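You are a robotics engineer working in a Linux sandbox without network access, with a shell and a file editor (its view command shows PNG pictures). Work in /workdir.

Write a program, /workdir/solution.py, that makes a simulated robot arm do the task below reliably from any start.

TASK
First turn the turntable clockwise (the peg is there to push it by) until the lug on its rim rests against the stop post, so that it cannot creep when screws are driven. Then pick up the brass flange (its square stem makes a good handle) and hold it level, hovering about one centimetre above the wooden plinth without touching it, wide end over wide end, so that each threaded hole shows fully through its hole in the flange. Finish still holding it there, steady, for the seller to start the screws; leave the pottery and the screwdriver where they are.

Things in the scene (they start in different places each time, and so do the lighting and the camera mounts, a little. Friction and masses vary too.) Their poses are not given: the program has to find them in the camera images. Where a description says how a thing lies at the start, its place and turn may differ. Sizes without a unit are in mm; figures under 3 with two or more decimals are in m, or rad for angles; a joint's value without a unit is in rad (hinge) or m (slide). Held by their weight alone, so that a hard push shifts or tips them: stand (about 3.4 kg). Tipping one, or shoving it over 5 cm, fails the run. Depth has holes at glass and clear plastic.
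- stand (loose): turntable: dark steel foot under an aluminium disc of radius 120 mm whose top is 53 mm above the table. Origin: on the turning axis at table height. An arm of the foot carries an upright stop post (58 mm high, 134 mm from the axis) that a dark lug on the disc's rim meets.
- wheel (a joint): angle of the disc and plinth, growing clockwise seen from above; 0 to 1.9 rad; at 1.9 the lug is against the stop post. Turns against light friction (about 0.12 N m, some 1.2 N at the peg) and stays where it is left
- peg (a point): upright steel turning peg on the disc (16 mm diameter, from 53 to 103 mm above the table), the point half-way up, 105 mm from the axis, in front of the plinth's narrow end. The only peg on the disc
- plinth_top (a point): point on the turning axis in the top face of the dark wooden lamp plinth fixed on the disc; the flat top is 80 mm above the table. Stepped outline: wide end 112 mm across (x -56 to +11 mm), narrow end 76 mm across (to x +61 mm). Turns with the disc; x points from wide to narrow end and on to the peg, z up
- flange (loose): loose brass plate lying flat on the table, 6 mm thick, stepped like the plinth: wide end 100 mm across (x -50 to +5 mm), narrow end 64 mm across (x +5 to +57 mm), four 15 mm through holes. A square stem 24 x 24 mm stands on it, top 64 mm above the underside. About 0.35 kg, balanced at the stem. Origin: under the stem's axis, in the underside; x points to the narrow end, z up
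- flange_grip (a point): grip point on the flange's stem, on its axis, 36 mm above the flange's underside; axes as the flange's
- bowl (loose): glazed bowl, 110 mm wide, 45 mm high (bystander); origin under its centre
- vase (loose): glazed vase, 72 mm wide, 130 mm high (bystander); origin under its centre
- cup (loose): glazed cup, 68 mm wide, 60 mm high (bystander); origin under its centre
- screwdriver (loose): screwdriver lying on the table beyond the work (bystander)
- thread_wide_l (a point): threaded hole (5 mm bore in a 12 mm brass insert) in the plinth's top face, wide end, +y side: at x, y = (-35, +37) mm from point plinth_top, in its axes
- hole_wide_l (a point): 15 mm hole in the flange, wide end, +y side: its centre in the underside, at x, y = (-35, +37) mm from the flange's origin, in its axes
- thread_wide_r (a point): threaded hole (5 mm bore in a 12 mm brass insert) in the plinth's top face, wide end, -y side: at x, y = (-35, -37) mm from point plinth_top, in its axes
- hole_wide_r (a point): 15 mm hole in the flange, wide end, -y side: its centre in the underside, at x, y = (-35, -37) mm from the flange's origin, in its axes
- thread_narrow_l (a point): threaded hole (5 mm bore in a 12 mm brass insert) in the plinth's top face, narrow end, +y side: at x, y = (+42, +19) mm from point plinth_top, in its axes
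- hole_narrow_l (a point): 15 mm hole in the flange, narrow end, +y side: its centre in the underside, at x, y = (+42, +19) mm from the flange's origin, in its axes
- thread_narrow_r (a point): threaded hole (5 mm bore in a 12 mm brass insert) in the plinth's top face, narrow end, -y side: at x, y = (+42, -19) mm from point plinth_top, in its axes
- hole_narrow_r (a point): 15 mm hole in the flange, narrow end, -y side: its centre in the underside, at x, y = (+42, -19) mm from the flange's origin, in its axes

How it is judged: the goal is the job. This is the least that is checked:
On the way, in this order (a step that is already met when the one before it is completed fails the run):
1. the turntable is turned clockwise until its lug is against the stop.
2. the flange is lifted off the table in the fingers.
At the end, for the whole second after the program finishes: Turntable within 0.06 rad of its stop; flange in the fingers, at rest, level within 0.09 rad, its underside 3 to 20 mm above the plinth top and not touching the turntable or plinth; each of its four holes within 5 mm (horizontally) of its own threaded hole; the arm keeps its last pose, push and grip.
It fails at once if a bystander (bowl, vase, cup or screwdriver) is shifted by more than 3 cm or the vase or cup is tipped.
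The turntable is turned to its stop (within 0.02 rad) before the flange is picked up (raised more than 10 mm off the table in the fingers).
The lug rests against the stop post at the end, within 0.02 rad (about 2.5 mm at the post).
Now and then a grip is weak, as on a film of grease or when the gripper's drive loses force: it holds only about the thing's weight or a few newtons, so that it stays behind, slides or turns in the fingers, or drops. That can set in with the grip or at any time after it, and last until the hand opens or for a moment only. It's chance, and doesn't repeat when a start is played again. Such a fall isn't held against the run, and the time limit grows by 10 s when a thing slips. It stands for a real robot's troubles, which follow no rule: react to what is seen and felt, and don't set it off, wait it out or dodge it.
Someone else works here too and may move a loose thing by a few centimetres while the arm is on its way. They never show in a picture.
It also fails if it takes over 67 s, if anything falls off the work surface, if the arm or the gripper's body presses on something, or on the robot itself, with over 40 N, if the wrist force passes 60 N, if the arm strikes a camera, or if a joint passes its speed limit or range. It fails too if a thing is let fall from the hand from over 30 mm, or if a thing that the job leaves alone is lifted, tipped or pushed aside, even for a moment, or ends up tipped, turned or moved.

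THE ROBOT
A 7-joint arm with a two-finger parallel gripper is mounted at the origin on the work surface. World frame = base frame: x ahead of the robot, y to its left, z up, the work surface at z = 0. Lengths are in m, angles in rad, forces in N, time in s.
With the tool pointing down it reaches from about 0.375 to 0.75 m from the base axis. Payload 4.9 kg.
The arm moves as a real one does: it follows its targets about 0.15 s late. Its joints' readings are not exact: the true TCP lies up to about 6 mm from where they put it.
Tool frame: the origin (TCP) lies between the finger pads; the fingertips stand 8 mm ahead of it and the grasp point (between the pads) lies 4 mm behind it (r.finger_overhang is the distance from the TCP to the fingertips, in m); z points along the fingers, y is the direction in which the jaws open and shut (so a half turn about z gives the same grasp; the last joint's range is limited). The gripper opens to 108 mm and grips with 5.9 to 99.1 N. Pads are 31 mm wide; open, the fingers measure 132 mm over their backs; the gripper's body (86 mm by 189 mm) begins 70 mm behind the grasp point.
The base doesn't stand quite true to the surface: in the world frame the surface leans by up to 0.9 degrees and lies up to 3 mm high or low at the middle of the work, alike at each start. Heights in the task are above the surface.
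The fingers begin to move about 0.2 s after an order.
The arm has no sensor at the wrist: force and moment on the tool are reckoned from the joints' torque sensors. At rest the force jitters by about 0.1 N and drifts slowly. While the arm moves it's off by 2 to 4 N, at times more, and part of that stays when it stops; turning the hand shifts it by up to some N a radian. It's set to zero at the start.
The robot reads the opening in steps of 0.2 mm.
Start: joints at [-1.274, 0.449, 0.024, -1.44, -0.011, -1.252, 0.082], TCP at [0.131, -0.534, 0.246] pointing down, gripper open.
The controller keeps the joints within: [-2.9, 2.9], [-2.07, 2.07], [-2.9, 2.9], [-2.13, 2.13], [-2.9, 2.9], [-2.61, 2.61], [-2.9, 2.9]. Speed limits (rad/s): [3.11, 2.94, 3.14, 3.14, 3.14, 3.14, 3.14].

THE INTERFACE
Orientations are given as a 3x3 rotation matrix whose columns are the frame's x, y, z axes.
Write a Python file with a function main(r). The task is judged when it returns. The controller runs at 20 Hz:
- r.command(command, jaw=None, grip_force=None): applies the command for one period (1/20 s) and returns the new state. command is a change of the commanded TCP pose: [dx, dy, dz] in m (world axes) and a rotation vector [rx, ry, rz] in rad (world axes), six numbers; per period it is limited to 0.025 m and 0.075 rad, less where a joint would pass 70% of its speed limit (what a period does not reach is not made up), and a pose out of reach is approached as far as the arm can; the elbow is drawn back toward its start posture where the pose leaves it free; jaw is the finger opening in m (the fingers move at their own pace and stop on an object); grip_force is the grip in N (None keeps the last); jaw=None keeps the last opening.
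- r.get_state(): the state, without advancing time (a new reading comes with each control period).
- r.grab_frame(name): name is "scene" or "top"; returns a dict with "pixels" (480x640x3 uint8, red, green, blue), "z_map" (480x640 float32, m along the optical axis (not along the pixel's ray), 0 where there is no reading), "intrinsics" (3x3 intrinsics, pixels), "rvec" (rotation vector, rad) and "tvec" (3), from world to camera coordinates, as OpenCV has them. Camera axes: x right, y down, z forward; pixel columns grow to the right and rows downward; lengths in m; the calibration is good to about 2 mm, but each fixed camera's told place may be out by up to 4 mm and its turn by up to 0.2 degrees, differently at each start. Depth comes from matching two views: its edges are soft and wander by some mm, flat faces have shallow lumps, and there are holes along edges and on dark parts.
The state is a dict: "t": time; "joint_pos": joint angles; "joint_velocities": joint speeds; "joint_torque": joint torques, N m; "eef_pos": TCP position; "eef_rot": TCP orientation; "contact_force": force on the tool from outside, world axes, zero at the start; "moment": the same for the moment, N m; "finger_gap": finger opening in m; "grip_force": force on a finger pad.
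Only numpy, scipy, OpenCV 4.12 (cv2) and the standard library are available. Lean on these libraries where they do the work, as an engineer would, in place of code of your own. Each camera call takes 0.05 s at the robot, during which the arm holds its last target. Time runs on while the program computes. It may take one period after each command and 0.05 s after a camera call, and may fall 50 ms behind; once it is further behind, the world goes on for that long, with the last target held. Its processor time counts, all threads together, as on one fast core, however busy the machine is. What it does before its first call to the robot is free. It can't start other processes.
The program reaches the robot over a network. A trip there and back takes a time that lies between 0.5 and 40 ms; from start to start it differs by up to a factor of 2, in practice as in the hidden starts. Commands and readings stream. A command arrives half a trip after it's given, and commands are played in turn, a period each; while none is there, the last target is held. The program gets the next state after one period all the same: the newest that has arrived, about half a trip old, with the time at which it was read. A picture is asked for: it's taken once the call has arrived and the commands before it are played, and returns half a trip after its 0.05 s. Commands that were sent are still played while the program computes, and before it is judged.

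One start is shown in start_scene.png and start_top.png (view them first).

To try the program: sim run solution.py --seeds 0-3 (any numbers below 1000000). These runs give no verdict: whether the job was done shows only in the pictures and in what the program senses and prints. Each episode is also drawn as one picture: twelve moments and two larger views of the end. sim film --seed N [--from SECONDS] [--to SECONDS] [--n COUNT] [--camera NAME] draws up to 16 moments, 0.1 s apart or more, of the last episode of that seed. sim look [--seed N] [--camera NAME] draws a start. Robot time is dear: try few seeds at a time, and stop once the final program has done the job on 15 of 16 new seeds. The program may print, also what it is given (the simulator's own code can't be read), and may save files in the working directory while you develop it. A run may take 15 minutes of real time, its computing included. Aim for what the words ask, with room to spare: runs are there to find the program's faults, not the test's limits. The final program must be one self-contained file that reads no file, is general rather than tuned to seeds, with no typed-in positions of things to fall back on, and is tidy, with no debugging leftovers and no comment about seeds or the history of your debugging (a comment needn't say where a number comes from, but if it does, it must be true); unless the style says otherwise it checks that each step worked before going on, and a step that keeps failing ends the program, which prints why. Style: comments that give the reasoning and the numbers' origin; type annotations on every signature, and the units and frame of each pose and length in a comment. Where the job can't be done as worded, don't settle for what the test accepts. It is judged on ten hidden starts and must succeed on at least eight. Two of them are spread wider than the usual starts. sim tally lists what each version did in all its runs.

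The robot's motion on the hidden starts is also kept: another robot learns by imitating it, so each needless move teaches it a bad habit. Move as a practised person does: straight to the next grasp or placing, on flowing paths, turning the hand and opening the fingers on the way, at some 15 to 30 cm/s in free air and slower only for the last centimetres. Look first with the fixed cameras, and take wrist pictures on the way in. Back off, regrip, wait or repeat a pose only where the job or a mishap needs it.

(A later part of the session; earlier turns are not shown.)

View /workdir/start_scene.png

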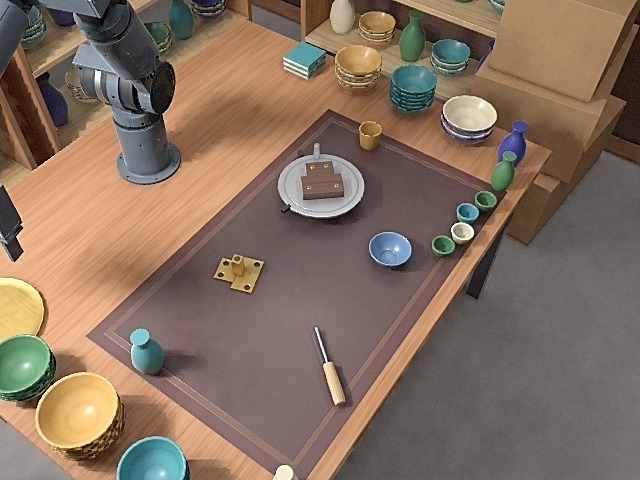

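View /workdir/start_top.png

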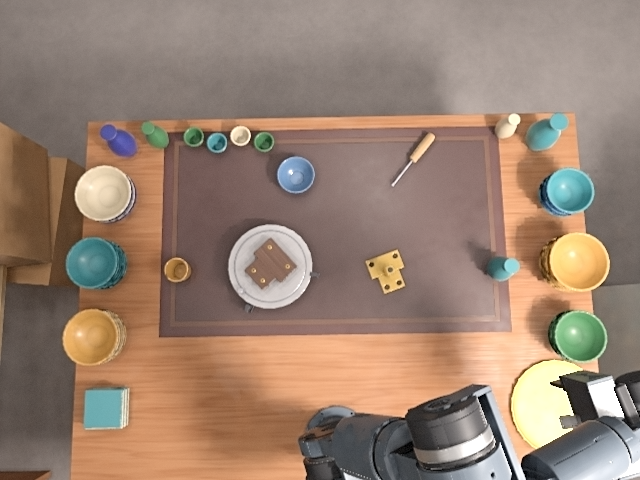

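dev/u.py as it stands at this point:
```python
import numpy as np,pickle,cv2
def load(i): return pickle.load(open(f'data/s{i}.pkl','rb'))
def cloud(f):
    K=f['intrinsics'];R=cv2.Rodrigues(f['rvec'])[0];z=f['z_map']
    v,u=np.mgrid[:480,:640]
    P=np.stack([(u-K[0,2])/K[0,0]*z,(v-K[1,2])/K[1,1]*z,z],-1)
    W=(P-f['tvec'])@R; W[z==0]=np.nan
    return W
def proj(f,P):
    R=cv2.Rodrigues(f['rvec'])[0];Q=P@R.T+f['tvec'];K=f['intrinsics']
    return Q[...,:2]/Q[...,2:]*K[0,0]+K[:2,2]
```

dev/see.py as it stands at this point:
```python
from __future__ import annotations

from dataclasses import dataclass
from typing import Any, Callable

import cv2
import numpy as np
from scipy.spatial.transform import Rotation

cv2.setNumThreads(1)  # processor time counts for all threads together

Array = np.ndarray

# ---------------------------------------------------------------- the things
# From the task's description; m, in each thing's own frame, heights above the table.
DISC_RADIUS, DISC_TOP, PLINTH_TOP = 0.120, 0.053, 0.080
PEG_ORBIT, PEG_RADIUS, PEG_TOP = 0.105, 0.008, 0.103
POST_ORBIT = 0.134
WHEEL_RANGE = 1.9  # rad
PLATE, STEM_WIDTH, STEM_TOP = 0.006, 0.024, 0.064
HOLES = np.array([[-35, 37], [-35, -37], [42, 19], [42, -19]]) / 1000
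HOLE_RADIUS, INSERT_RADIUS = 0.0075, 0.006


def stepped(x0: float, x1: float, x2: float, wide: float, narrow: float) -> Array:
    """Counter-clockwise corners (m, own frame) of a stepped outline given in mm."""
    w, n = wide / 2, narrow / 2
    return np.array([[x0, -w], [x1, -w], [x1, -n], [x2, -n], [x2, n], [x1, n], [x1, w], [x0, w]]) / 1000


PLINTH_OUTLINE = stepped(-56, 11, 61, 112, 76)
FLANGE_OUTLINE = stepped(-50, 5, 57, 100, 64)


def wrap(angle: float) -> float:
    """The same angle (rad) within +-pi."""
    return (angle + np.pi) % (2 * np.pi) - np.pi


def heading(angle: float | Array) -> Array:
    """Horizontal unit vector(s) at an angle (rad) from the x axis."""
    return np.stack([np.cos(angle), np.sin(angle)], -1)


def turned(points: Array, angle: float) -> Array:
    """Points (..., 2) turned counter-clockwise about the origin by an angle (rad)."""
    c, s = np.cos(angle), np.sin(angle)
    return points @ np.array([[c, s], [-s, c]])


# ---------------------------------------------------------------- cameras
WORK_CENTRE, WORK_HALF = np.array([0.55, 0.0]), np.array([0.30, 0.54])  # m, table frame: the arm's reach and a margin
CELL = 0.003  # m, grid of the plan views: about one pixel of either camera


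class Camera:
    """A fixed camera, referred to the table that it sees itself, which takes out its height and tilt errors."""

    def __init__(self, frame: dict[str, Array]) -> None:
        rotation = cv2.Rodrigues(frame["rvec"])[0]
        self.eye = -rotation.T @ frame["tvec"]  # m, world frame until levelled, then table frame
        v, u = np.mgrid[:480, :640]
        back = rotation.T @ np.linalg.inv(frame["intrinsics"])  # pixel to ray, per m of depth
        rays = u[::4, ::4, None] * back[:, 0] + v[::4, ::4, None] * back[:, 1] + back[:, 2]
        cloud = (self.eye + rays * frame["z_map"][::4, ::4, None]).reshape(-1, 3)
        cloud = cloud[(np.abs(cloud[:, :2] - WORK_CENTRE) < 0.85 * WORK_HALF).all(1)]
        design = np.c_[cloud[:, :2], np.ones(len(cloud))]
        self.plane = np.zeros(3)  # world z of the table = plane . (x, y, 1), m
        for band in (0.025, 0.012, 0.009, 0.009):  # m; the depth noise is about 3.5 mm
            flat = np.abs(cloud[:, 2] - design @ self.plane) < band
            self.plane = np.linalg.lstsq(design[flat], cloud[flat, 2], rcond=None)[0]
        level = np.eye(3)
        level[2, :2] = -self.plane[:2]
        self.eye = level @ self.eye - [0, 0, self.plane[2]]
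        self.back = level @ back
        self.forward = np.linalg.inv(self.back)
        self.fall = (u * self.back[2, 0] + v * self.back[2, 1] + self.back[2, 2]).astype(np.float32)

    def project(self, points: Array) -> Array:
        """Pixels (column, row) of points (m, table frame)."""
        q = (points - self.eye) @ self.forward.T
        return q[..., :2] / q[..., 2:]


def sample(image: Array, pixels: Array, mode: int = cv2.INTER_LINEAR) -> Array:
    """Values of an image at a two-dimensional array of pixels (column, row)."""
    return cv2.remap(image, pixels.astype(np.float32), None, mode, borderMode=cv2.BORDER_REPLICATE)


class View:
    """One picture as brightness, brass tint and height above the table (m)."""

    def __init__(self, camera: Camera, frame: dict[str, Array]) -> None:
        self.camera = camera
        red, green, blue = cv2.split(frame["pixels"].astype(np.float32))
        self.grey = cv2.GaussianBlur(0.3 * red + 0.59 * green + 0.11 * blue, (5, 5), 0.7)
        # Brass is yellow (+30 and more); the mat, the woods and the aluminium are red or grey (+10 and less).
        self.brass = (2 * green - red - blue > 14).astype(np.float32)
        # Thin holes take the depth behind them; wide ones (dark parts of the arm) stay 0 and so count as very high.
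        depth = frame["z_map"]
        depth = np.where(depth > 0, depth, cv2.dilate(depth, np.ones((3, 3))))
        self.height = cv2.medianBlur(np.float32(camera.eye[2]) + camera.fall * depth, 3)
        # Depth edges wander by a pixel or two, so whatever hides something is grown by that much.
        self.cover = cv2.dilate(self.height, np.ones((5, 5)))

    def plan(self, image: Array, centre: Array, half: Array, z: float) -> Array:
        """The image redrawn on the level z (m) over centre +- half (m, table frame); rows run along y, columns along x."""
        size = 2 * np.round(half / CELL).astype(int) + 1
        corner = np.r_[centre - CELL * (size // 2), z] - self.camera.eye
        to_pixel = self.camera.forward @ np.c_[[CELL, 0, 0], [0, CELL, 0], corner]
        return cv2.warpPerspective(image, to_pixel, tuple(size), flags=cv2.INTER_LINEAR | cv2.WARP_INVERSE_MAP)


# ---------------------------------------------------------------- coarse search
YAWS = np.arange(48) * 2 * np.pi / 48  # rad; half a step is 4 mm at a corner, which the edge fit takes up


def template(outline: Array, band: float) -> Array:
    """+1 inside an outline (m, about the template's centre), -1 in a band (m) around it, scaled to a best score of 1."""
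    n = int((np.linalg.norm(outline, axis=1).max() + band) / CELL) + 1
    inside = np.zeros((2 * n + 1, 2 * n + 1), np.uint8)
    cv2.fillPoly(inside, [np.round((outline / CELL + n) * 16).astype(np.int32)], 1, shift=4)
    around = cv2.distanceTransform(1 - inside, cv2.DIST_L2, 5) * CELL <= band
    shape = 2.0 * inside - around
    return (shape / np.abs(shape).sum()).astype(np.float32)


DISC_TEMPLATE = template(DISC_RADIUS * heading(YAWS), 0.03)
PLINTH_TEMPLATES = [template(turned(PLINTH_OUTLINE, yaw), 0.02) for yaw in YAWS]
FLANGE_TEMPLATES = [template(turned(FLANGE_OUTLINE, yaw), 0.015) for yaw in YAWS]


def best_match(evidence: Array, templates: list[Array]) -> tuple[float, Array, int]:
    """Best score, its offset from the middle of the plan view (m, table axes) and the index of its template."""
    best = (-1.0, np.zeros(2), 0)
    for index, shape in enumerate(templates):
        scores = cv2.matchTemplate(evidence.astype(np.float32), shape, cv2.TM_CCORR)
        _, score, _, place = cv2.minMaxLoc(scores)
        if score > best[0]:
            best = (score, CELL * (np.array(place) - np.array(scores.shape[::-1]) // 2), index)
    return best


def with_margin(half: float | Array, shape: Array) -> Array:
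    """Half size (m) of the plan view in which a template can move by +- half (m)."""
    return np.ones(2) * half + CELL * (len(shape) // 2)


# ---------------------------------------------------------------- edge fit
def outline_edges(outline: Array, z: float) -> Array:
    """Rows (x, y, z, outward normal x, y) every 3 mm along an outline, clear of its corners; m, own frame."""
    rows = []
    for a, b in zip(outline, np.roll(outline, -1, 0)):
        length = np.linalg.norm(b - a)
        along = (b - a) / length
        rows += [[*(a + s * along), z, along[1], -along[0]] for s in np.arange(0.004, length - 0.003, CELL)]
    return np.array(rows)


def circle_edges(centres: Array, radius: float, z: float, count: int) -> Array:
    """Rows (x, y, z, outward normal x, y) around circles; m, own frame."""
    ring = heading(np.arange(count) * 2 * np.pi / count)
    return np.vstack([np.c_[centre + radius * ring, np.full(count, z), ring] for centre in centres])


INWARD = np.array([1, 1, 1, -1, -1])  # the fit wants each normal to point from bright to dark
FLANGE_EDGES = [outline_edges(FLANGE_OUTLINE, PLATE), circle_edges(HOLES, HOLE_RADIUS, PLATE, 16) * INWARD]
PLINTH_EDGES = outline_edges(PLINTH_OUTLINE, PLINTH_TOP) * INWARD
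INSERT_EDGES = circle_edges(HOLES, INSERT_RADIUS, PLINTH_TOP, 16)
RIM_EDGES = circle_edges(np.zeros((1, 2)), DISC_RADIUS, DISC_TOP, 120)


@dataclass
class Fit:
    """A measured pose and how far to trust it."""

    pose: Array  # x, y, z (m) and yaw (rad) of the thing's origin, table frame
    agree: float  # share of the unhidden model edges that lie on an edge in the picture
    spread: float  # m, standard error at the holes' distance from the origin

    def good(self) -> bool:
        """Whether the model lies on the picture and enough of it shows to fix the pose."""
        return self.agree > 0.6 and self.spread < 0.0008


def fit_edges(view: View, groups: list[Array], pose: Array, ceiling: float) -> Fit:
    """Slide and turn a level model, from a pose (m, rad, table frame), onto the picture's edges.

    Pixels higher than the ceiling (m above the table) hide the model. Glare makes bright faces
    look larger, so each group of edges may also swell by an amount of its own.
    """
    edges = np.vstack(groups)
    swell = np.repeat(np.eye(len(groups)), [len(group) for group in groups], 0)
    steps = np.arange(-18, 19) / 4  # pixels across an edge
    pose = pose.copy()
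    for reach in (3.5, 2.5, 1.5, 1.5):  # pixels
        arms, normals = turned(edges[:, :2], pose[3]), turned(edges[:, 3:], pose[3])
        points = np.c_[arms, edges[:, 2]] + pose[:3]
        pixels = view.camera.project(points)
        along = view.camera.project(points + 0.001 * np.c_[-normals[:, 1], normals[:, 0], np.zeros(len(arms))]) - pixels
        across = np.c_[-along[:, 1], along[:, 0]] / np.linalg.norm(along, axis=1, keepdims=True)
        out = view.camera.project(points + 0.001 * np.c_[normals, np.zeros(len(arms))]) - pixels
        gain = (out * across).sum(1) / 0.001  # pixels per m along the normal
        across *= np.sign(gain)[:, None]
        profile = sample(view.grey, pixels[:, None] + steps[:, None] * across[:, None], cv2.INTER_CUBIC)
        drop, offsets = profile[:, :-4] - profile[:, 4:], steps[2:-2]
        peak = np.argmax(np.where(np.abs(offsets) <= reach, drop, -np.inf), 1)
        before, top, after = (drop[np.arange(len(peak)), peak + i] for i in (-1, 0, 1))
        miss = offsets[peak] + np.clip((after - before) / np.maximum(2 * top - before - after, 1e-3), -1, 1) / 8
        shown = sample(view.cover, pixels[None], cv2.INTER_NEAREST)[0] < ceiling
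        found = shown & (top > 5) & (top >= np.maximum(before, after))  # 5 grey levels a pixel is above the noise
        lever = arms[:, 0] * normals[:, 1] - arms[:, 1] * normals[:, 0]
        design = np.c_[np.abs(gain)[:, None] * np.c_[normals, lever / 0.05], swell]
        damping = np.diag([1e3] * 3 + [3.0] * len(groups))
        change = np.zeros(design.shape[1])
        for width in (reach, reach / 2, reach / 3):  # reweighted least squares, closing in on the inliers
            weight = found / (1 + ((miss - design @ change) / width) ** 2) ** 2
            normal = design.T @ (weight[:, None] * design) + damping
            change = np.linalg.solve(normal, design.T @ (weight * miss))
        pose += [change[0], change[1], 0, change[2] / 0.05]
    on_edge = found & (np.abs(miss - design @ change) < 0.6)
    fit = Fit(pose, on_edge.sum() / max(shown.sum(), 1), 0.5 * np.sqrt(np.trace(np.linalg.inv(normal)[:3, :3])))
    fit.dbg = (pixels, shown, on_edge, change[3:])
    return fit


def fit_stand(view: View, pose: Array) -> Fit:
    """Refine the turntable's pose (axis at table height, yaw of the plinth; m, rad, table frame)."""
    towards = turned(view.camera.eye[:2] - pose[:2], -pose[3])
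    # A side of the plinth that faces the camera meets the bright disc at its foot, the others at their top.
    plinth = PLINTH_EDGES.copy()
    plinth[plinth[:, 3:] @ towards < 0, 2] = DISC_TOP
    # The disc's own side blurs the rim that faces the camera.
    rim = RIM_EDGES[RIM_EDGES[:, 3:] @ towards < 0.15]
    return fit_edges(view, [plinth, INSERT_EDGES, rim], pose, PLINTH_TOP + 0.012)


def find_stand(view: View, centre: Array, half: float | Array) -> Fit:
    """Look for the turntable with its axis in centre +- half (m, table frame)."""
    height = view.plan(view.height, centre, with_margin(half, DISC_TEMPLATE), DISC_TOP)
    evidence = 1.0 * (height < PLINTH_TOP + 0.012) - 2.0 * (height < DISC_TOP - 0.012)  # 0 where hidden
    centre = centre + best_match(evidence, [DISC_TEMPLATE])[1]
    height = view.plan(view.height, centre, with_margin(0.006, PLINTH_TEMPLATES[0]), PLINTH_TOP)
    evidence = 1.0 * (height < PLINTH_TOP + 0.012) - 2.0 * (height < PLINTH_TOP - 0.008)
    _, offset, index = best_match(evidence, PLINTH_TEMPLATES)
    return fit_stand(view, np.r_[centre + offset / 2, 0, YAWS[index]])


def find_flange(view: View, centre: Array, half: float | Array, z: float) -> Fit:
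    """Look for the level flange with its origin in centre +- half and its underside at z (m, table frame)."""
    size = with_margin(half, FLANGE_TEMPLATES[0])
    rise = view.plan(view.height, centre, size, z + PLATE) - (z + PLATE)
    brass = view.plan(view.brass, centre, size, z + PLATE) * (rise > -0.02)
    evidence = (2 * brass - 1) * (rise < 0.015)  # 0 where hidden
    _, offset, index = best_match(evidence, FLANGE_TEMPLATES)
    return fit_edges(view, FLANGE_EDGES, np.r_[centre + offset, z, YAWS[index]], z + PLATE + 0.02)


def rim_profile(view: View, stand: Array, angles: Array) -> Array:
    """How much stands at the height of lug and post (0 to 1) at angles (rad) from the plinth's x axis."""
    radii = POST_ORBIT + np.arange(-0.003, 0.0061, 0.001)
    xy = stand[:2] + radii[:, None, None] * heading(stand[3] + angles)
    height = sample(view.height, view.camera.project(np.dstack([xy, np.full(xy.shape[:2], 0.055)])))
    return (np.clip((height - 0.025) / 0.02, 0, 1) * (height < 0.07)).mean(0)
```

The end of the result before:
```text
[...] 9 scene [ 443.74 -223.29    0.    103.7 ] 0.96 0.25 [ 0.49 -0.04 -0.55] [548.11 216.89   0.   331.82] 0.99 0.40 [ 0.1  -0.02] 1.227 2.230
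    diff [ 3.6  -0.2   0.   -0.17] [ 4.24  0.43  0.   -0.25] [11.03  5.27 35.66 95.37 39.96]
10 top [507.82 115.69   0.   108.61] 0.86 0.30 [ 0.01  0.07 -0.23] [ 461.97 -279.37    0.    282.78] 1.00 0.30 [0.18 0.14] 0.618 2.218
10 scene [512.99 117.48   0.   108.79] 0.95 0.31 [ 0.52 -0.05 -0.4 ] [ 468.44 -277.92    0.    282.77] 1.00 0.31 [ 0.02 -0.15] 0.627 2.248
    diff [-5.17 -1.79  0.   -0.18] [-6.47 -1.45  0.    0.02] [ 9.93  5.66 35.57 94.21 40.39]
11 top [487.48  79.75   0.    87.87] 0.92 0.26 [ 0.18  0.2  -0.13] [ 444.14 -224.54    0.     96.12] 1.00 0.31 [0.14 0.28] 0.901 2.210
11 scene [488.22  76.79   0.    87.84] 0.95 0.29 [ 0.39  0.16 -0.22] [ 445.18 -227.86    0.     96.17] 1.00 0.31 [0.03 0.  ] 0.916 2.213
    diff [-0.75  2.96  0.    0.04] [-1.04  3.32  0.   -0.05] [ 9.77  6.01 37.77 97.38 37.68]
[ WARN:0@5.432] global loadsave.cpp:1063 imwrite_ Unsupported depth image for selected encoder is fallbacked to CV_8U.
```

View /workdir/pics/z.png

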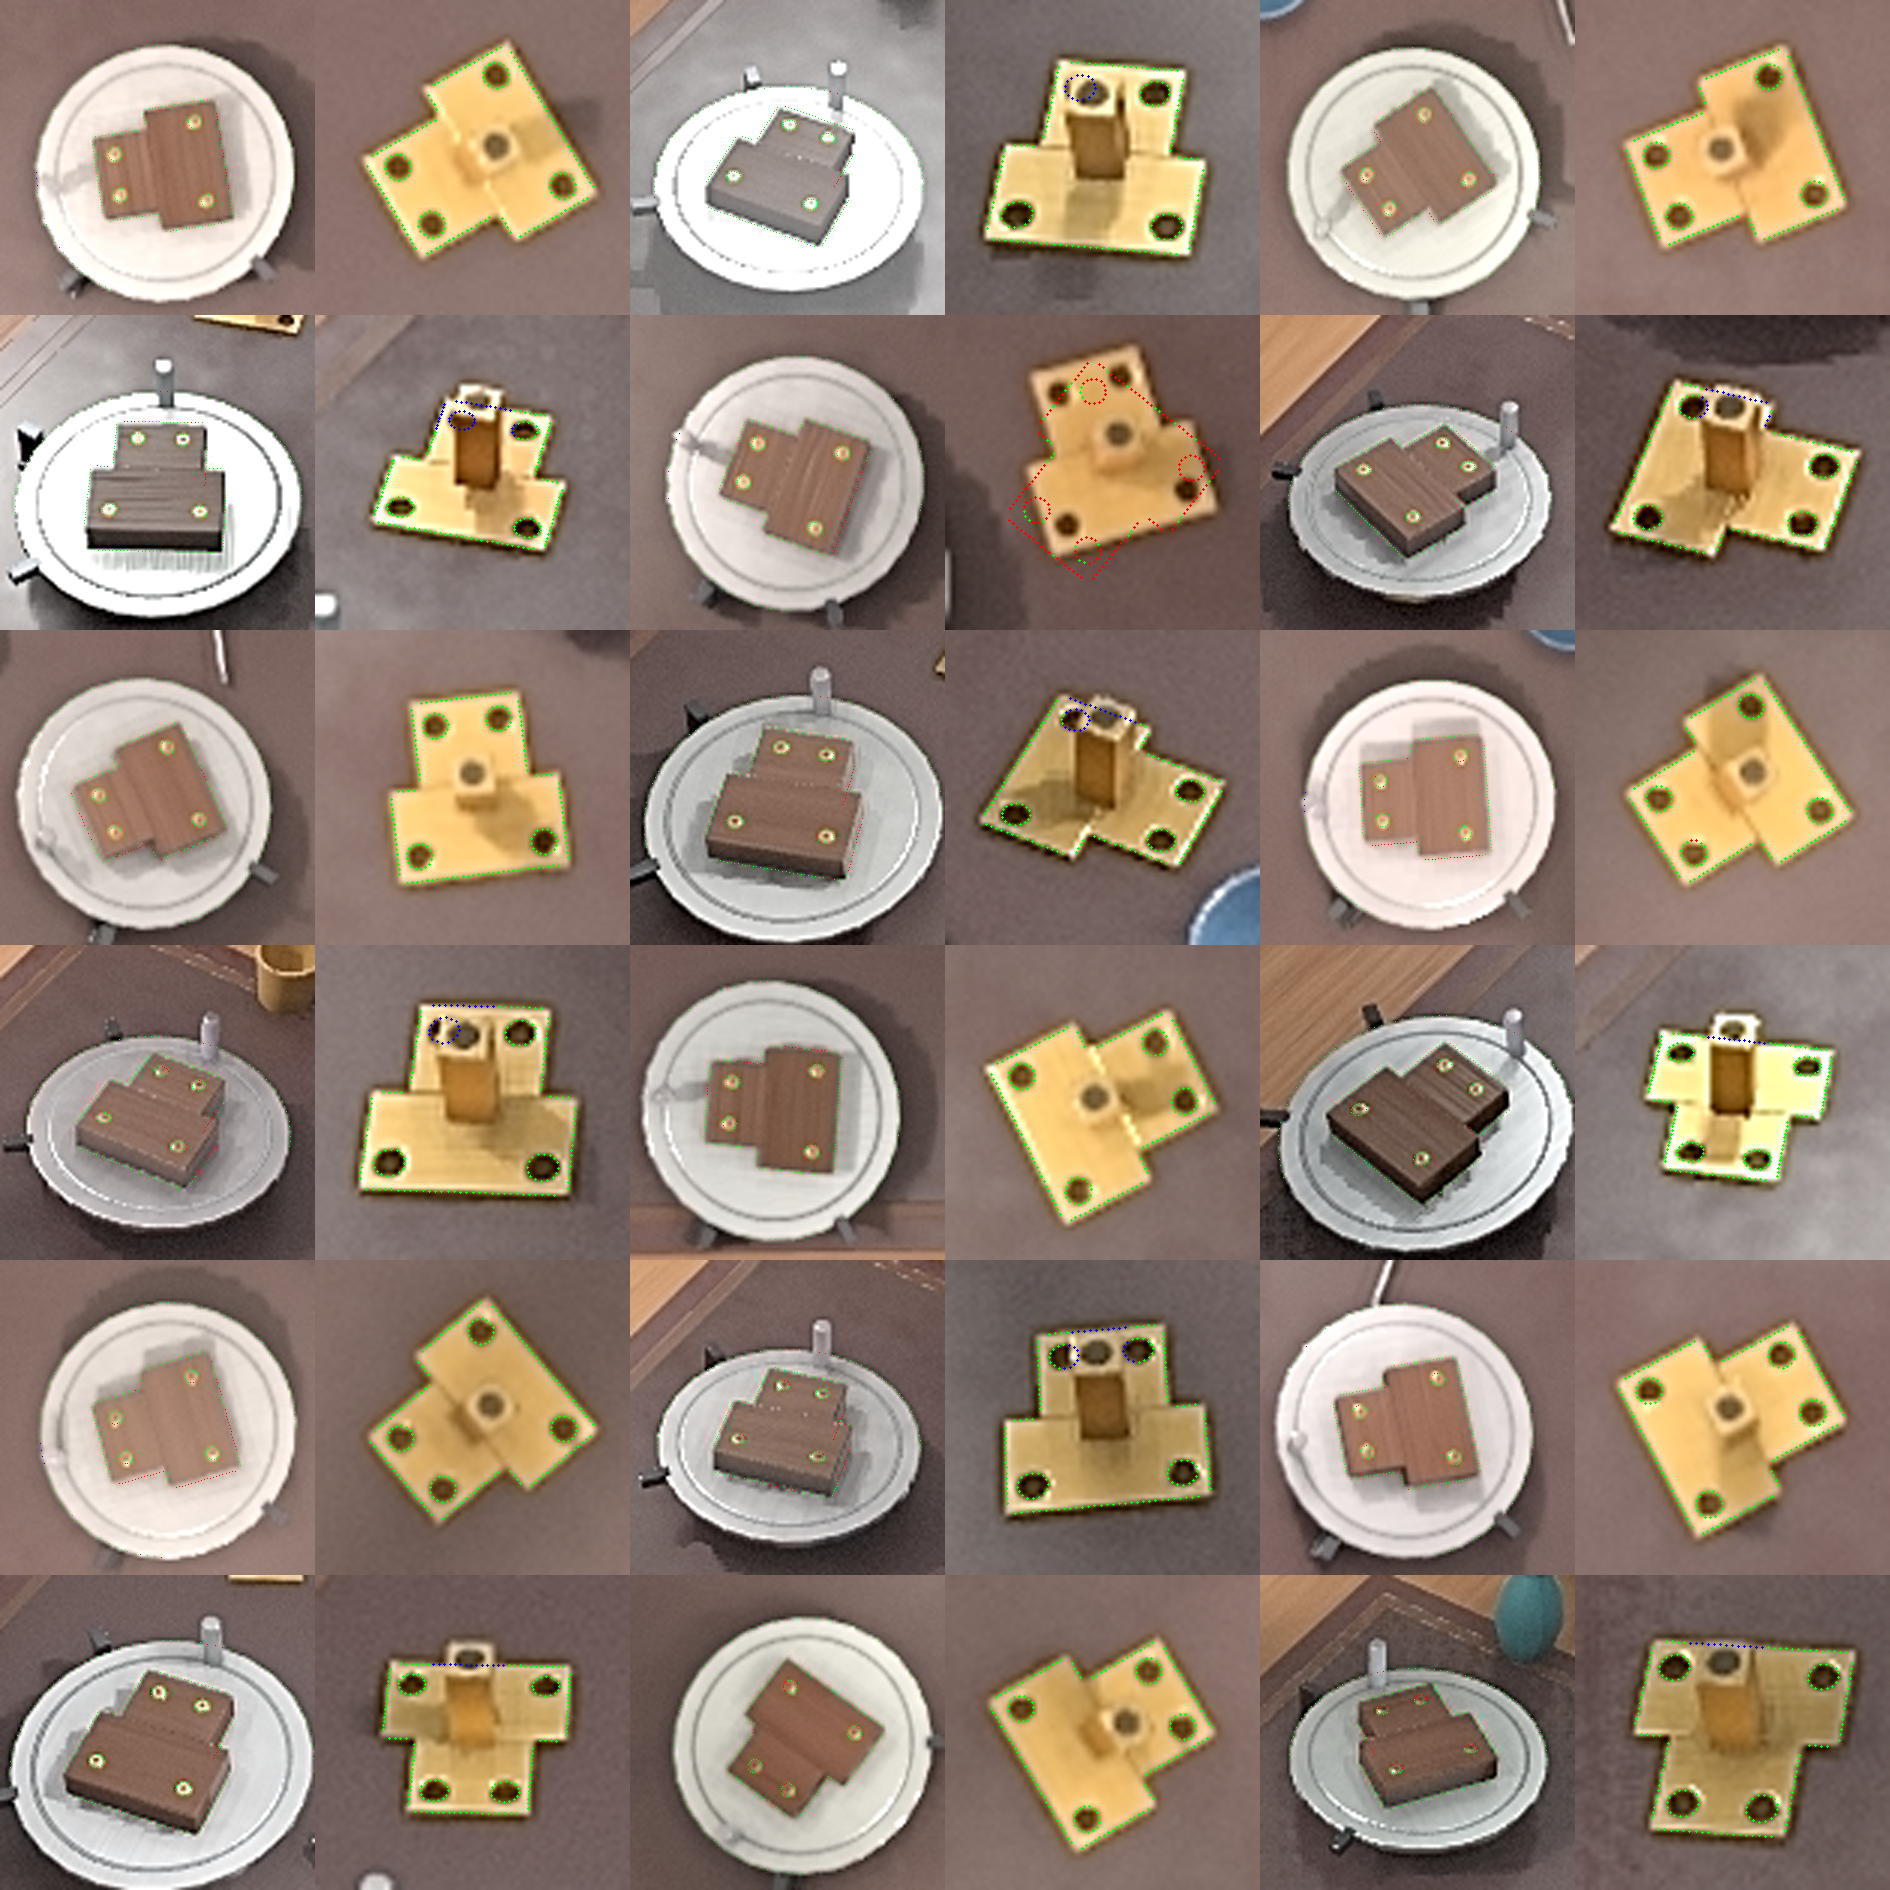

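```bash
cd /workdir; cat > dev/t2.py <<'E'
import sys,time; sys.path.insert(0,'dev')
from u import load
from see import *
np.set_printoptions(precision=2,suppress=True,linewidth=220)
for i in range(12):
    s,fr=load(i)
    for n in('scene','top'):
        f=fr[n][0];c=Camera(f);v=View(c,f);a=find_stand(v,WORK_CENTRE,WORK_HALF)
        if n=='scene': b=find_flange(v,WORK_CENTRE,WORK_HALF,0)
        px=f['pixels'].astype('f4')
        def col(p,xy,z): return np.median(sample(px,c.project(np.c_[p[:2]+turned(np.array(xy),p[3]),np.full(len(xy),z)])[None])[0],0)
        g=np.mgrid[.35:.8:.01,-.45:.45:.01].reshape(2,-1).T
        mat=col(np.zeros(4),g,0)
        C=dict(brass=col(b.pose,[[-.035,0],[.04,0],[-.015,.035],[-.015,-.035]],.006),pl=col(a.pose,[[-.035,0],[.04,0],[0,0]],.08),disc=col(a.pose,.09*heading(np.arange(10.)),.053),wood=col(np.zeros(4),[[.2,.2],[.2,.3],[.2,.1]],0),mat=mat)
        def ft(x): return (2*x[1]-x[0]-x[2])/x[1]
        def f2(x): return (x[1]-x[2])/x[1]
        print(i,n,mat,C['brass'],C['disc'],'raw',np.array([ft(x) for x in C.values()]),'norm',np.array([ft(x/mat) for x in C.values()]),np.array([f2(x/mat) for x in C.values()]))
E
python3 dev/t2.py
```

```text
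0 scene [139.84 133.65 132.48] [213.48 179.48 112.46] [255. 255. 255.] raw [ 0.18 -0.04  0.   -0.12 -0.04] norm [ 0.23 -0.    0.04 -0.07  0.  ] [ 0.37  0.02 -0.01  0.21  0.  ]
0 top [141.25 115.49 108.92] [254.16 207.96 125.61] [253.55 241.47 232.72] raw [ 0.17 -0.18 -0.01 -0.15 -0.17] norm [0.36 0.02 0.12 0.07 0.  ] [ 0.36  0.13 -0.02  0.25  0.  ]
1 scene [119.26 107.5  106.16] [253.62 213.55 143.18] [255. 255. 255.] raw [ 0.14 -0.07  0.   -0.12 -0.1 ] norm [ 0.25  0.03  0.09 -0.    0.  ] [ 0.32  0.04 -0.01  0.15  0.  ]
1 top [137.14 112.26 104.55] [253.2  198.12 123.66] [246.   241.94 228.91] raw [ 0.1  -0.12  0.04 -0.14 -0.15] norm [0.28 0.04 0.15 0.05 0.  ] [ 0.33  0.09 -0.02  0.17  0.  ]
2 scene [108.86  92.77  90.51] [203.95 162.53  96.59] [176.64 172.17 171.65] raw [ 0.15 -0.14 -0.02 -0.06 -0.15] norm [0.32 0.02 0.1  0.12 0.  ] [ 0.39  0.11 -0.02  0.26  0.  ]
2 top [112.19  89.25  84.31] [227.09 174.35 101.63] [214.92 206.53 201.25] raw [ 0.11 -0.18 -0.02 -0.1  -0.2 ] norm [0.35 0.04 0.14 0.14 0.  ] [ 0.38  0.1  -0.03  0.24  0.  ]
3 scene [113.75  95.3   91.81] [195.37 161.19 100.38] [192.08 193.08 190.08] raw [ 0.17 -0.15  0.02 -0.05 -0.16] norm [0.34 0.03 0.14 0.13 0.  ] [ 0.35  0.11 -0.02  0.22  0.  ]
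3 top [141.93 118.44 111.79] [255.   210.5  128.36] [219.48 212.33 204.52] raw [ 0.18 -0.19  0.   -0.09 -0.14] norm [ 0.34 -0.01  0.12  0.08  0.  ] [ 0.35  0.13 -0.02  0.17  0.  ]
4 scene [104.63  88.56  86.16] [225.46 190.38 121.52] [175.33 168.83 169.83] raw [ 0.18 -0.18 -0.04 -0.1  -0.15] norm [ 0.34 -0.    0.09  0.08  0.  ] [ 0.34  0.11 -0.03  0.23  0.  ]
4 top [137.01 111.38 104.56] [255.   210.39 124.07] [251.48 234.75 228.88] raw [ 0.2  -0.18 -0.05 -0.12 -0.17] norm [0.39 0.01 0.09 0.08 0.  ] [ 0.37  0.11 -0.04  0.19  0.  ]
5 scene [139.23 129.5  127.55] [225.59 200.15 121.62] [181.9  184.48 184.37] raw [ 0.27 -0.14  0.01 -0.08 -0.06] norm [ 0.33 -0.06  0.07 -0.01  0.  ] [ 0.38  0.11 -0.01  0.19  0.  ]
5 top [121.28  99.11  94.21] [249.66 201.84 118.29] [214.41 212.   206.21] raw [ 0.18 -0.18  0.02 -0.1  -0.17] norm [0.37 0.03 0.15 0.1  0.  ] [ 0.38  0.15 -0.02  0.18  0.  ]
6 scene [108.09  93.08  90.76] [172.96 140.39  83.36] [195.92 193.81 192.95] raw [ 0.17 -0.13 -0.01 -0.05 -0.14] norm [0.33 0.02 0.11 0.11 0.  ] [ 0.39  0.11 -0.02  0.21  0.  ]
6 top [134.37 109.95 102.97] [216.45 172.3  102.98] [239.75 229.11 220.81] raw [ 0.15 -0.14 -0.01 -0.07 -0.16] norm [0.33 0.04 0.11 0.12 0.  ] [ 0.36  0.09 -0.03  0.21  0.  ]
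7 scene [110.02  90.88  88.21] [185.05 152.41  92.42] [215.12 215.07 215.45] raw [ 0.18 -0.2  -0.   -0.1  -0.18] norm [0.37 0.01 0.14 0.11 0.  ] [ 0.38  0.13 -0.03  0.21  0.  ]
7 top [137.94 113.63 109.41] [254.96 209.3  128.19] [232.7  223.85 221.4 ] raw [ 0.17 -0.24 -0.03 -0.14 -0.18] norm [ 0.36 -0.02  0.12  0.07  0.  ] [ 0.36  0.16 -0.03  0.18  0.  ]
8 scene [108.96  92.19  89.31] [168.83 138.53  82.07] [172.07 176.08 172.13] raw [ 0.19 -0.18  0.05 -0.06 -0.15] norm [ 0.36 -0.    0.16  0.11  0.  ] [ 0.39  0.15 -0.01  0.22  0.  ]
8 top [133.8  109.67 103.14] [231.83 185.57 107.57] [218.41 215.32 205.06] raw [ 0.17 -0.25  0.03 -0.1  -0.16] norm [ 0.36 -0.03  0.16  0.09  0.  ] [ 0.38  0.16 -0.01  0.2   0.  ]
9 scene [147.05 137.95 136.75] [255.   255.   205.14] [188.2  185.17 185.36] raw [ 0.2  -0.19 -0.02 -0.09 -0.06] norm [ 0.25 -0.11  0.04 -0.02  0.  ] [ 0.19  0.11 -0.01  0.16  0.  ]
9 top [135.91 107.49  99.38] [245.86 194.97 112.96] [245.23 229.18 217.15] raw [ 0.16 -0.25 -0.02 -0.1  -0.19] norm [ 0.38 -0.01  0.13  0.12  0.  ] [ 0.37  0.14 -0.02  0.18  0.  ]
10 scene [129.52 121.04 120.  ] [254.5  243.72 160.22] [255. 255. 255.] raw [ 0.3  -0.04  0.   -0.1  -0.06] norm [ 0.36  0.02  0.06 -0.02  0.  ] [ 0.34  0.01 -0.01  0.14  0.  ]
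10 top [121.86  98.65  93.52] [247.47 193.71 112.96] [217.08 208.39 205.9 ] raw [ 0.14 -0.19 -0.03 -0.15 -0.18] norm [0.35 0.01 0.11 0.07 0.  ] [ 0.38  0.07 -0.04  0.18  0.  ]
11 scene [109.64  92.19  91.22] [231.03 187.83 115.4 ] [161.96 159.46 157.91] raw [ 0.16 -0.15 -0.01 -0.1  -0.18] norm [0.34 0.04 0.15 0.11 0.  ] [ 0.38  0.1  -0.    0.27  0.  ]
11 top [136.03 110.01 102.39] [255.   213.13 126.03] [212.33 203.   191.73] raw [ 0.21 -0.14  0.01 -0.1  -0.17] norm [0.4  0.05 0.14 0.13 0.  ] [ 0.36  0.11 -0.01  0.28  0.  ]
```

```bash
cd /workdir; python3 - <<'E'
s=open('dev/see.py').read()
s=s.replace('''        # Brass is yellow (+30 and more); the mat, the woods and the aluminium are red or grey (+10 and less).
        self.brass = (2 * green - red - blue > 14).astype(np.float32)
''','''        # Brass is yellower than orange, which the woods and the mat are not, and more colourful than aluminium or glare.
        self.brass = ((green - blue > red - green) & (blue < 0.88 * green)).astype(np.float32)
''')
a=s.index('def best_match');b=s.index('def with_margin')
s=s[:a]+'''def matches(evidence: Array, templates: list[Array]) -> list[tuple[Array, float]]:
    """Offsets from the middle of the plan view (m, table axes) and yaws (rad) at which the templates fit, best first."""
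    scores, offsets = [], []
    for shape in templates:
        response = cv2.matchTemplate(evidence.astype(np.float32), shape, cv2.TM_CCORR)
        _, score, _, place = cv2.minMaxLoc(response)
        scores.append(score)
        offsets.append(CELL * (np.array(place) - np.array(response.shape[::-1]) // 2))
    peaks = (scores >= np.roll(scores, 1)) & (scores >= np.roll(scores, -1))
    return [(offsets[i], YAWS[i]) for i in np.argsort(scores)[::-1] if peaks[i]]


'''+s[b:]
a=s.index('def find_stand');b=s.index('def rim_profile')
s=s[:a]+'''def fit_flange(view: View, pose: Array) -> Fit:
    """Refine the level flange's pose (m, rad, table frame), keeping its height."""
    return fit_edges(view, FLANGE_EDGES, pose, pose[2] + PLATE + 0.02)


def first_good(fits: Iterable[Fit]) -> Array | None:
    """The pose (m, rad, table frame) of the first fit that can be trusted."""
    return next((fit.pose for fit in fits if fit.good()), None)


def find_stand(view: View, centre: Array, half: float | Array) -> Array | None:
    """The turntable's pose, sought with its axis in centre +- half (m, rad, table frame)."""
    height = view.plan(view.height, centre, with_margin(half, DISC_TEMPLATE), DISC_TOP)
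    evidence = 1.0 * (height < PLINTH_TOP + 0.012) - 2.0 * (height < DISC_TOP - 0.012)  # 0 where hidden
    centre = centre + matches(evidence, [DISC_TEMPLATE])[0][0]
    height = view.plan(view.height, centre, with_margin(0.006, PLINTH_TEMPLATES[0]), PLINTH_TOP)
    evidence = 1.0 * (height < PLINTH_TOP + 0.012) - 2.0 * (height < PLINTH_TOP - 0.008)
    guesses = matches(evidence, PLINTH_TEMPLATES)[:3]
    return first_good(fit_stand(view, np.r_[centre + offset / 2, 0, yaw]) for offset, yaw in guesses)


def find_flange(view: View, centre: Array, half: float | Array, z: float) -> Array | None:
    """The level flange's pose, sought with its origin in centre +- half and at height z (m, rad, table frame)."""
    size = with_margin(half, FLANGE_TEMPLATES[0])
    rise = view.plan(view.height, centre, size, z + PLATE) - (z + PLATE)
    brass = view.plan(view.brass, centre, size, z + PLATE) * (rise > -0.02)
    evidence = (2 * brass - 1) * (rise < 0.015)  # 0 where hidden
    guesses = matches(evidence, FLANGE_TEMPLATES)[:4]
    return first_good(fit_flange(view, np.r_[centre + offset, z, yaw]) for offset, yaw in guesses)


'''+s[b:]
s=s.replace("Any, Callable","Any, Callable, Iterable")
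open('dev/see.py','w').write(s)
E
cat > dev/explore.py <<'E'

# ---- exploration only
def lay(points, cuts):
    out=[points[0]]
    for a,b,c,(r1,r2) in zip(points,points[1:],points[2:],cuts):
        la,lc=np.linalg.norm((a-b)[:3]),np.linalg.norm((c-b)[:3])
        p,q=b+(a-b)*min(r1/la,1),b+(c-b)*min(r2/lc,1)
        t=np.linspace(0,1,30)[:,None]
        out+=list(np.linspace(out[-1],p,30)[1:-1])+list((1-t)**2*p+2*t*(1-t)*b+t*t*q)
    out+=list(np.linspace(out[-1],points[-1],30)[1:])
    return np.array(out)
def timed(path,vmax,v0=0,v1=0,acc=.5):
    d=np.diff(path,axis=0);ds=np.maximum(np.linalg.norm(d[:,:3],axis=1),abs(d[:,3])*vmax/1.3)+1e-9
    s=np.r_[0,np.cumsum(ds)];u=np.linspace(0,s[-1],400)
    v=np.minimum(vmax,np.minimum(np.sqrt(v0**2+2*acc*u),np.sqrt(v1**2+2*acc*(s[-1]-u))))
    t=np.r_[0,np.cumsum(2*np.diff(u)/(v[1:]+v[:-1]))];n=int(np.ceil(t[-1]/.05))
    q=np.interp(np.linspace(0,t[-1],n+1)[1:],t,u)
    return np.stack([np.interp(q,s,path[:,i]) for i in range(4)],1)
def main(r):
    import pickle
    log=[];frames=[];st=[r.get_state()]
    def grab(n,tag):
        f=r.grab_frame(n);frames.append((tag,n,f,r.get_state()));return f
    F={n:grab(n,'start') for n in('top','scene')};C={n:Camera(F[n]) for n in F};V={n:View(C[n],F[n]) for n in F}
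    S={n:find_stand(V[n],WORK_CENTRE,WORK_HALF) for n in F};G={n:find_flange(V[n],WORK_CENTRE,WORK_HALF,0) for n in F}
    stand=(S['top']+S['scene'])/2;fl=(G['top']+G['scene'])/2;plane=(C['top'].plane+C['scene'].plane)/2
    ang=np.arange(.1,2.0,.005);p=rim_profile(V['top'],S['top'],ang);k=np.argmax(np.convolve(p,np.ones(21),'same'));sl=slice(max(k-25,0),k+26);post=(ang[sl]*p[sl]).sum()/p[sl].sum()
    print(S,G,post,r.get_state()['t'])
    R=st[0]['eef_rot'];cur=np.r_[st[0]['eef_pos'],np.arctan2(R[1,0],R[0,0])]
    def W(p): return np.r_[p[:2],p[2]+plane@[p[0],p[1],1],p[3]]
    tab=cur.copy();tab[2]-=plane@[cur[0],cur[1],1]
    def step(p,tag,jaw=None,gf=None):
        nonlocal cur,tab
        w=W(p);d=w-cur;st[0]=r.command([*d[:3],0,0,d[3]],jaw,gf);cur=w;tab=p.copy();log.append((tag,w,st[0]));return st[0]
    def run(P,tag,jaw=None):
        for p in P: step(p,tag,jaw)
    def both(tag):
        for n in F: grab(n,tag)
    def pus(b): return np.r_[stand[:2]+PEG_ORBIT*heading(b)+.02*heading(b-np.pi/2),.080,b]
    b0=stand[3];b1=b0-(2.11-post);A=pus(b0+.19);up=np.array([0,0,1.,0])
    mid=(tab+A+.12*up)/2;mid[:2]*=.5/np.linalg.norm(mid[:2])
    run(timed(lay([tab,mid,A+.12*up,A+.06*up],[(.2,.2),(.1,.05)]),.28,0,.1),'go',.056)
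    grab('scene','gate1')
    run(timed(lay([tab,A],[]),.1,.1,0),'down')
    P=timed(np.array([pus(b) for b in np.linspace(b0+.19,b1+.14,50)]),.12,0,.025,.4)
    run(P,'arc');b=b1+.14;fs=[]
    while b>b1-.2:
        b-=.012;s=step(pus(b),'creep');fs.append(s['contact_force'][:2]@heading(b+np.pi/2))
        if len(fs)>3 and fs[-1]-np.median(fs)>5: break
    print('stop',b-b1,np.round(fs,1))
    for i in range(4): b+=.02;step(pus(b),'back')
    both('stop')
    k=min((1,-1,3,-3,5,-5,-7,7),key=lambda k:abs(fl[3]+k*np.pi/2-tab[3]));yaw=fl[3]+k*np.pi/2
    B=np.r_[fl[:2],.036,yaw];t2=tab.copy();t2[2]=.16;B2=B.copy();B2[2]=.16
    P=timed(lay([tab,t2,B2,B+.08*up],[(.045,.08),(.08,.04)]),.25,0,.1)
    run(P[:len(P)//2],'toflange',.08);both('mid');run(P[len(P)//2:],'toflange')
    both('gate2')
    g=find_flange(View(C['scene'],frames[-1][2]),fl[:2],.06,0);print('gate',g)
    if g is not None: fl=fl+g-G['scene'];B=np.r_[fl[:2],.036,yaw+wrap(g[3]-G['scene'][3])]
    run(timed(lay([tab,B+.045*up,B],[(.01,.01)]),.12,.1,0),'down2')
    grab('scene','pre')
    for i in range(22): step(tab,'close',0,50)
    both('gripped')
    vs=[x for x in frames if x[0]=='gate2' and x[1]=='scene'][0][2]
    s2=find_stand(View(C['scene'],vs),stand[:2],.06);print('stand',s2,b1)
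    if s2 is None: s2=np.r_[S['scene'][:3],b1]
    d=wrap(s2[3]-fl[3]);d=min((d,d-2*np.pi,d+2*np.pi),key=lambda d:abs(tab[3]+d))
    H=np.r_[stand[:2],.036+.09,tab[3]+d];t2=tab.copy();t2[2]=.165;H2=H.copy();H2[2]=.165
    P=timed(lay([tab,t2,H2,H+.015*up],[(.04,.04),(.04,.02)]),.22,0,0)
    run(P[:14],'lift');grab('scene','lifted');run(P[14:],'carry')
    both('gate3')
    run(timed(lay([tab,H],[]),.05),'down3')
    for i in range(3):
        for j in range(5): step(tab,'hold')
        g=fit=find_flange(View(C['scene'],grab('scene','hover')),H[:2],.02,.09);print('held',g,s2)
        if g is not None:
            d=s2-g;d[2]=0;d[3]=wrap(d[3]);run(timed(lay([tab,tab+d],[]),.05),'fix')
    for j in range(6): step(tab,'hold')
    for i in range(4): grab('scene','final')
    grab('top','final')
    f0=st[0]['contact_force'][2];z0=st[0]['eef_pos'][2]
    for i in range(80):
        s=step(tab-.0003*up,'touch')
        if s['contact_force'][2]-f0>6: break
    print('gap',z0-s['eef_pos'][2])
    for i in range(4): step(tab,'t')
    grab('scene','touched')
    for i in range(16): step(tab,'open',.07)
    t2=tab+.12*up;t3=t2.copy();t3[:2]=turned(t2[:2],-.7 if t2[1]<0 else .7)
    run(timed(lay([tab,t2,t3],[(.04,.04)]),.28),'away')
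    for i in range(4): step(tab,'t')
    both('truth')
    pickle.dump((log,frames),open('data/ex%d.pkl'%int(abs(F['top']['tvec'][0])*1e7),'wb'))
    print('KEY',int(abs(F['top']['tvec'][0])*1e7))
E
cat dev/see.py dev/explore.py > dev/run_ex.py; sim run dev/run_ex.py --seeds 0-1; ls pics
```

```text
seed 0: ran (25.43 s, 0.17 s of it while the program computed)
  peaks (forces smoothed over 0.04 s; joint_speed as a share of its limit): {'wrist_N': 12.28, 'joint_speed': 0.5}
  printed:
    {'top': array([0.5547227 , 0.10476073, 0.        , 1.72740759]), 'scene': array([0.547998  , 0.10586376, 0.        , 1.72717595])} {'top': array([ 0.52525291, -0.21918646,  0.        ,  2.07978215]), 'scene': array([ 0.51796826, -0.21918056,  0.        ,  2.07865197])} 0.7010490323544132 0.3417
    stop -0.20800000000000027 [ 0.1 -0.  -0.4  2.1  1.7  2.3  0.5  1.   1.1  1.6  1.1  1.7 -0.7  4.4
      5.   4.3  4.   2.3  2.2  1.6  0.4  2.6  4.3  4.4  5.5  4.6  5.4  5.9
      4.1]
    gate [ 0.51806863 -0.21914308  0.          2.07674932]
    stand [0.55013108 0.10003108 0.         0.13971838] 0.31834080193698533
    held [0.54697616 0.09602118 0.09       0.14635529] [0.55013108 0.10003108 0.         0.13971838]
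    held [0.55040866 0.10090983 0.09       0.14524214] [0.55013108 0.10003108 0.         0.13971838]
    held [0.54973088 0.09999268 0.09       0.13735105] [0.55013108 0.10003108 0.         0.13971838]
    gap 0.010004193295473918
    KEY 163836
seed 1: ran (23.96 s, 0.27 s of it while the program computed)
  peaks (forces smoothed over 0.04 s; joint_speed as a share of its limit): {'wrist_N': 20.49, 'joint_speed': 0.29}
  printed:
    {'top': array([ 0.5404286 , -0.06298244,  0.        ,  2.13257613]), 'scene': array([ 0.54247678, -0.06740983,  0.        ,  2.13372854])} {'top': array([0.44226805, 0.22917137, 0.        , 1.94031006]), 'scene': array([0.44535237, 0.22376634, 0.        , 1.93707552])} 1.036234329006129 0.3083
    stop -0.2080000000000004 [5.1 5.6 5.9 5.5 7.3 4.  5.2 6.9 6.7 6.2 7.8 6.3 7.7 5.9 3.  5.7 4.8 7.1
     9.1 7.6 7.3 8.9 8.3 7.4 6.7 7.4 8.9 9.  7.7]
    gate [0.44533153 0.22376432 0.         1.93658658]
    stand [ 0.54557955 -0.07060579  0.          0.93234418] 1.0593866619067571
    held [ 0.54105981 -0.07084776  0.09        0.9326714 ] [ 0.54557955 -0.07060579  0.          0.93234418]
    held [ 0.5460982  -0.06981932  0.09        0.93507354] [ 0.54557955 -0.07060579  0.          0.93234418]
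    held [ 0.54526353 -0.07067603  0.09        0.92984277] [ 0.54557955 -0.07060579  0.          0.93234418]
    gap 0.008536051673768391
    KEY 381450
seed 0 drawn, picture: /workdir/pics/film_14_0.png
seed 1 drawn, picture: /workdir/pics/film_14_1.png
2 run
S.png
T.png
film_14_0.png
film_14_1.png
p.png
z.png
```

View /workdir/pics/film_14_0.png

```bash
cd /workdir; mv data/ex163836.pkl data/ex0.pkl; mv data/ex381450.pkl data/ex1.pkl; cat > dev/t3.py <<'E'
import sys,pickle; sys.path.insert(0,'dev')
from see import *
np.set_printoptions(precision=2,suppress=True,linewidth=220)
for i in (0,1):
    log,frames=pickle.load(open(f'data/ex{i}.pkl','rb'))
    for j,(tag,w,s) in enumerate(log):
        if tag in('go','toflange','carry','away','open') and j%6: continue
        if i==1 and tag not in('arc','creep','back'): continue
        R=s['eef_rot'];y=np.arctan2(R[1,0],R[0,0]);F=s['contact_force']
        print(tag,'%.2f'%s['t'],(s['eef_pos']-w[:3])*1e3,'%.3f'%wrap(y-w[3]),F,'ft %.1f'%(F[:2]@heading(y+np.pi/2)),'mz %.2f'%s['moment'][2],'gap %.1f %.1f'%(s['finger_gap']*1e3,s['grip_force']),'j7 %.2f'%s['joint_pos'][6], np.sign(np.round(s['joint_velocities']/.02)).astype(int) if tag in('creep',) else '')
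E
python3 dev/t3.py
```

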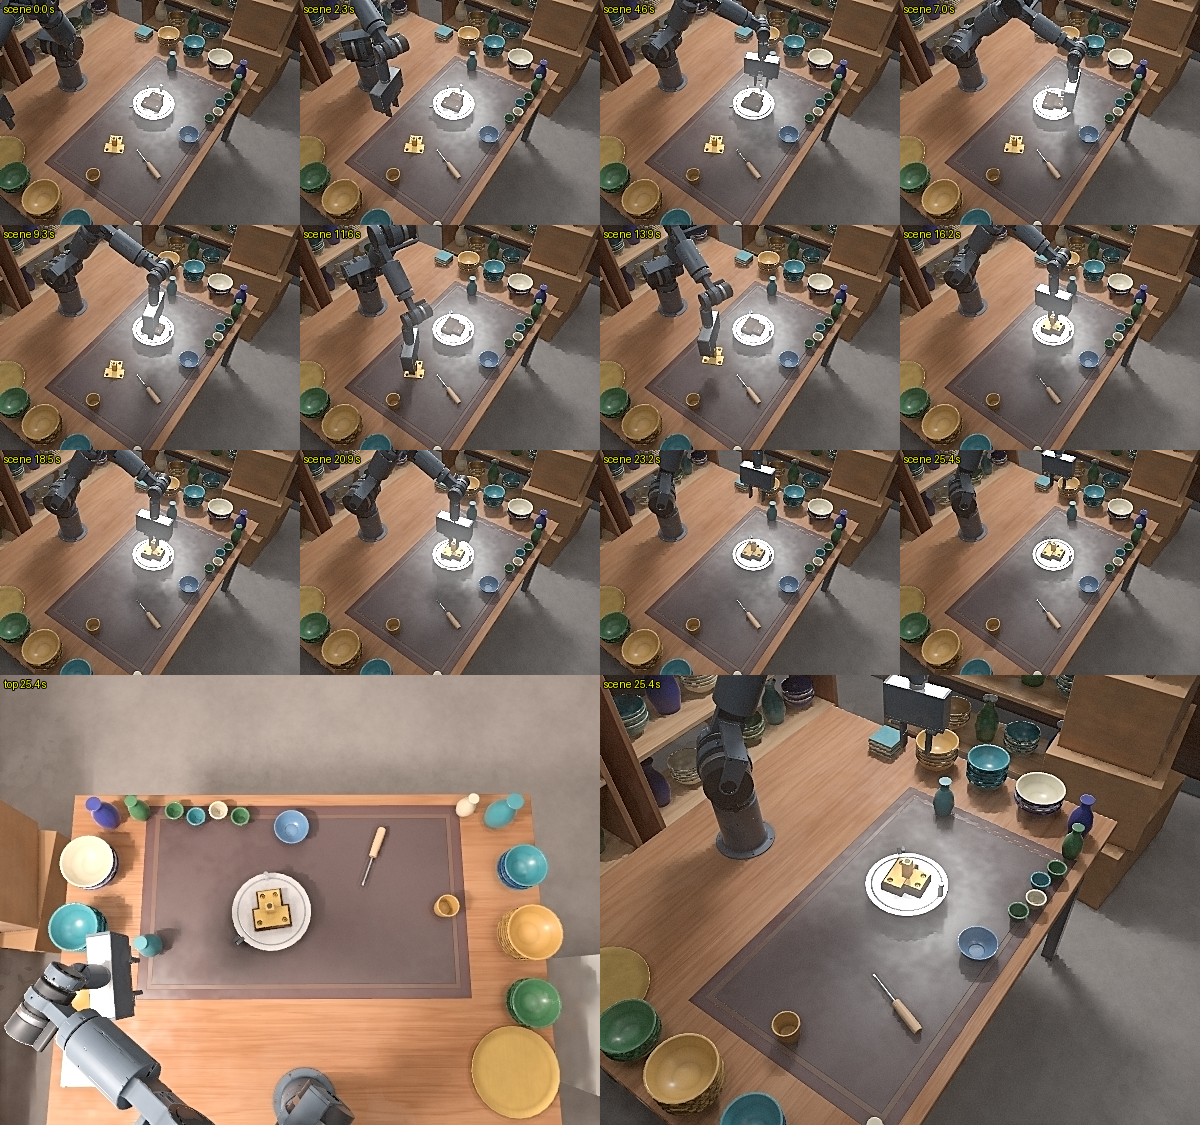

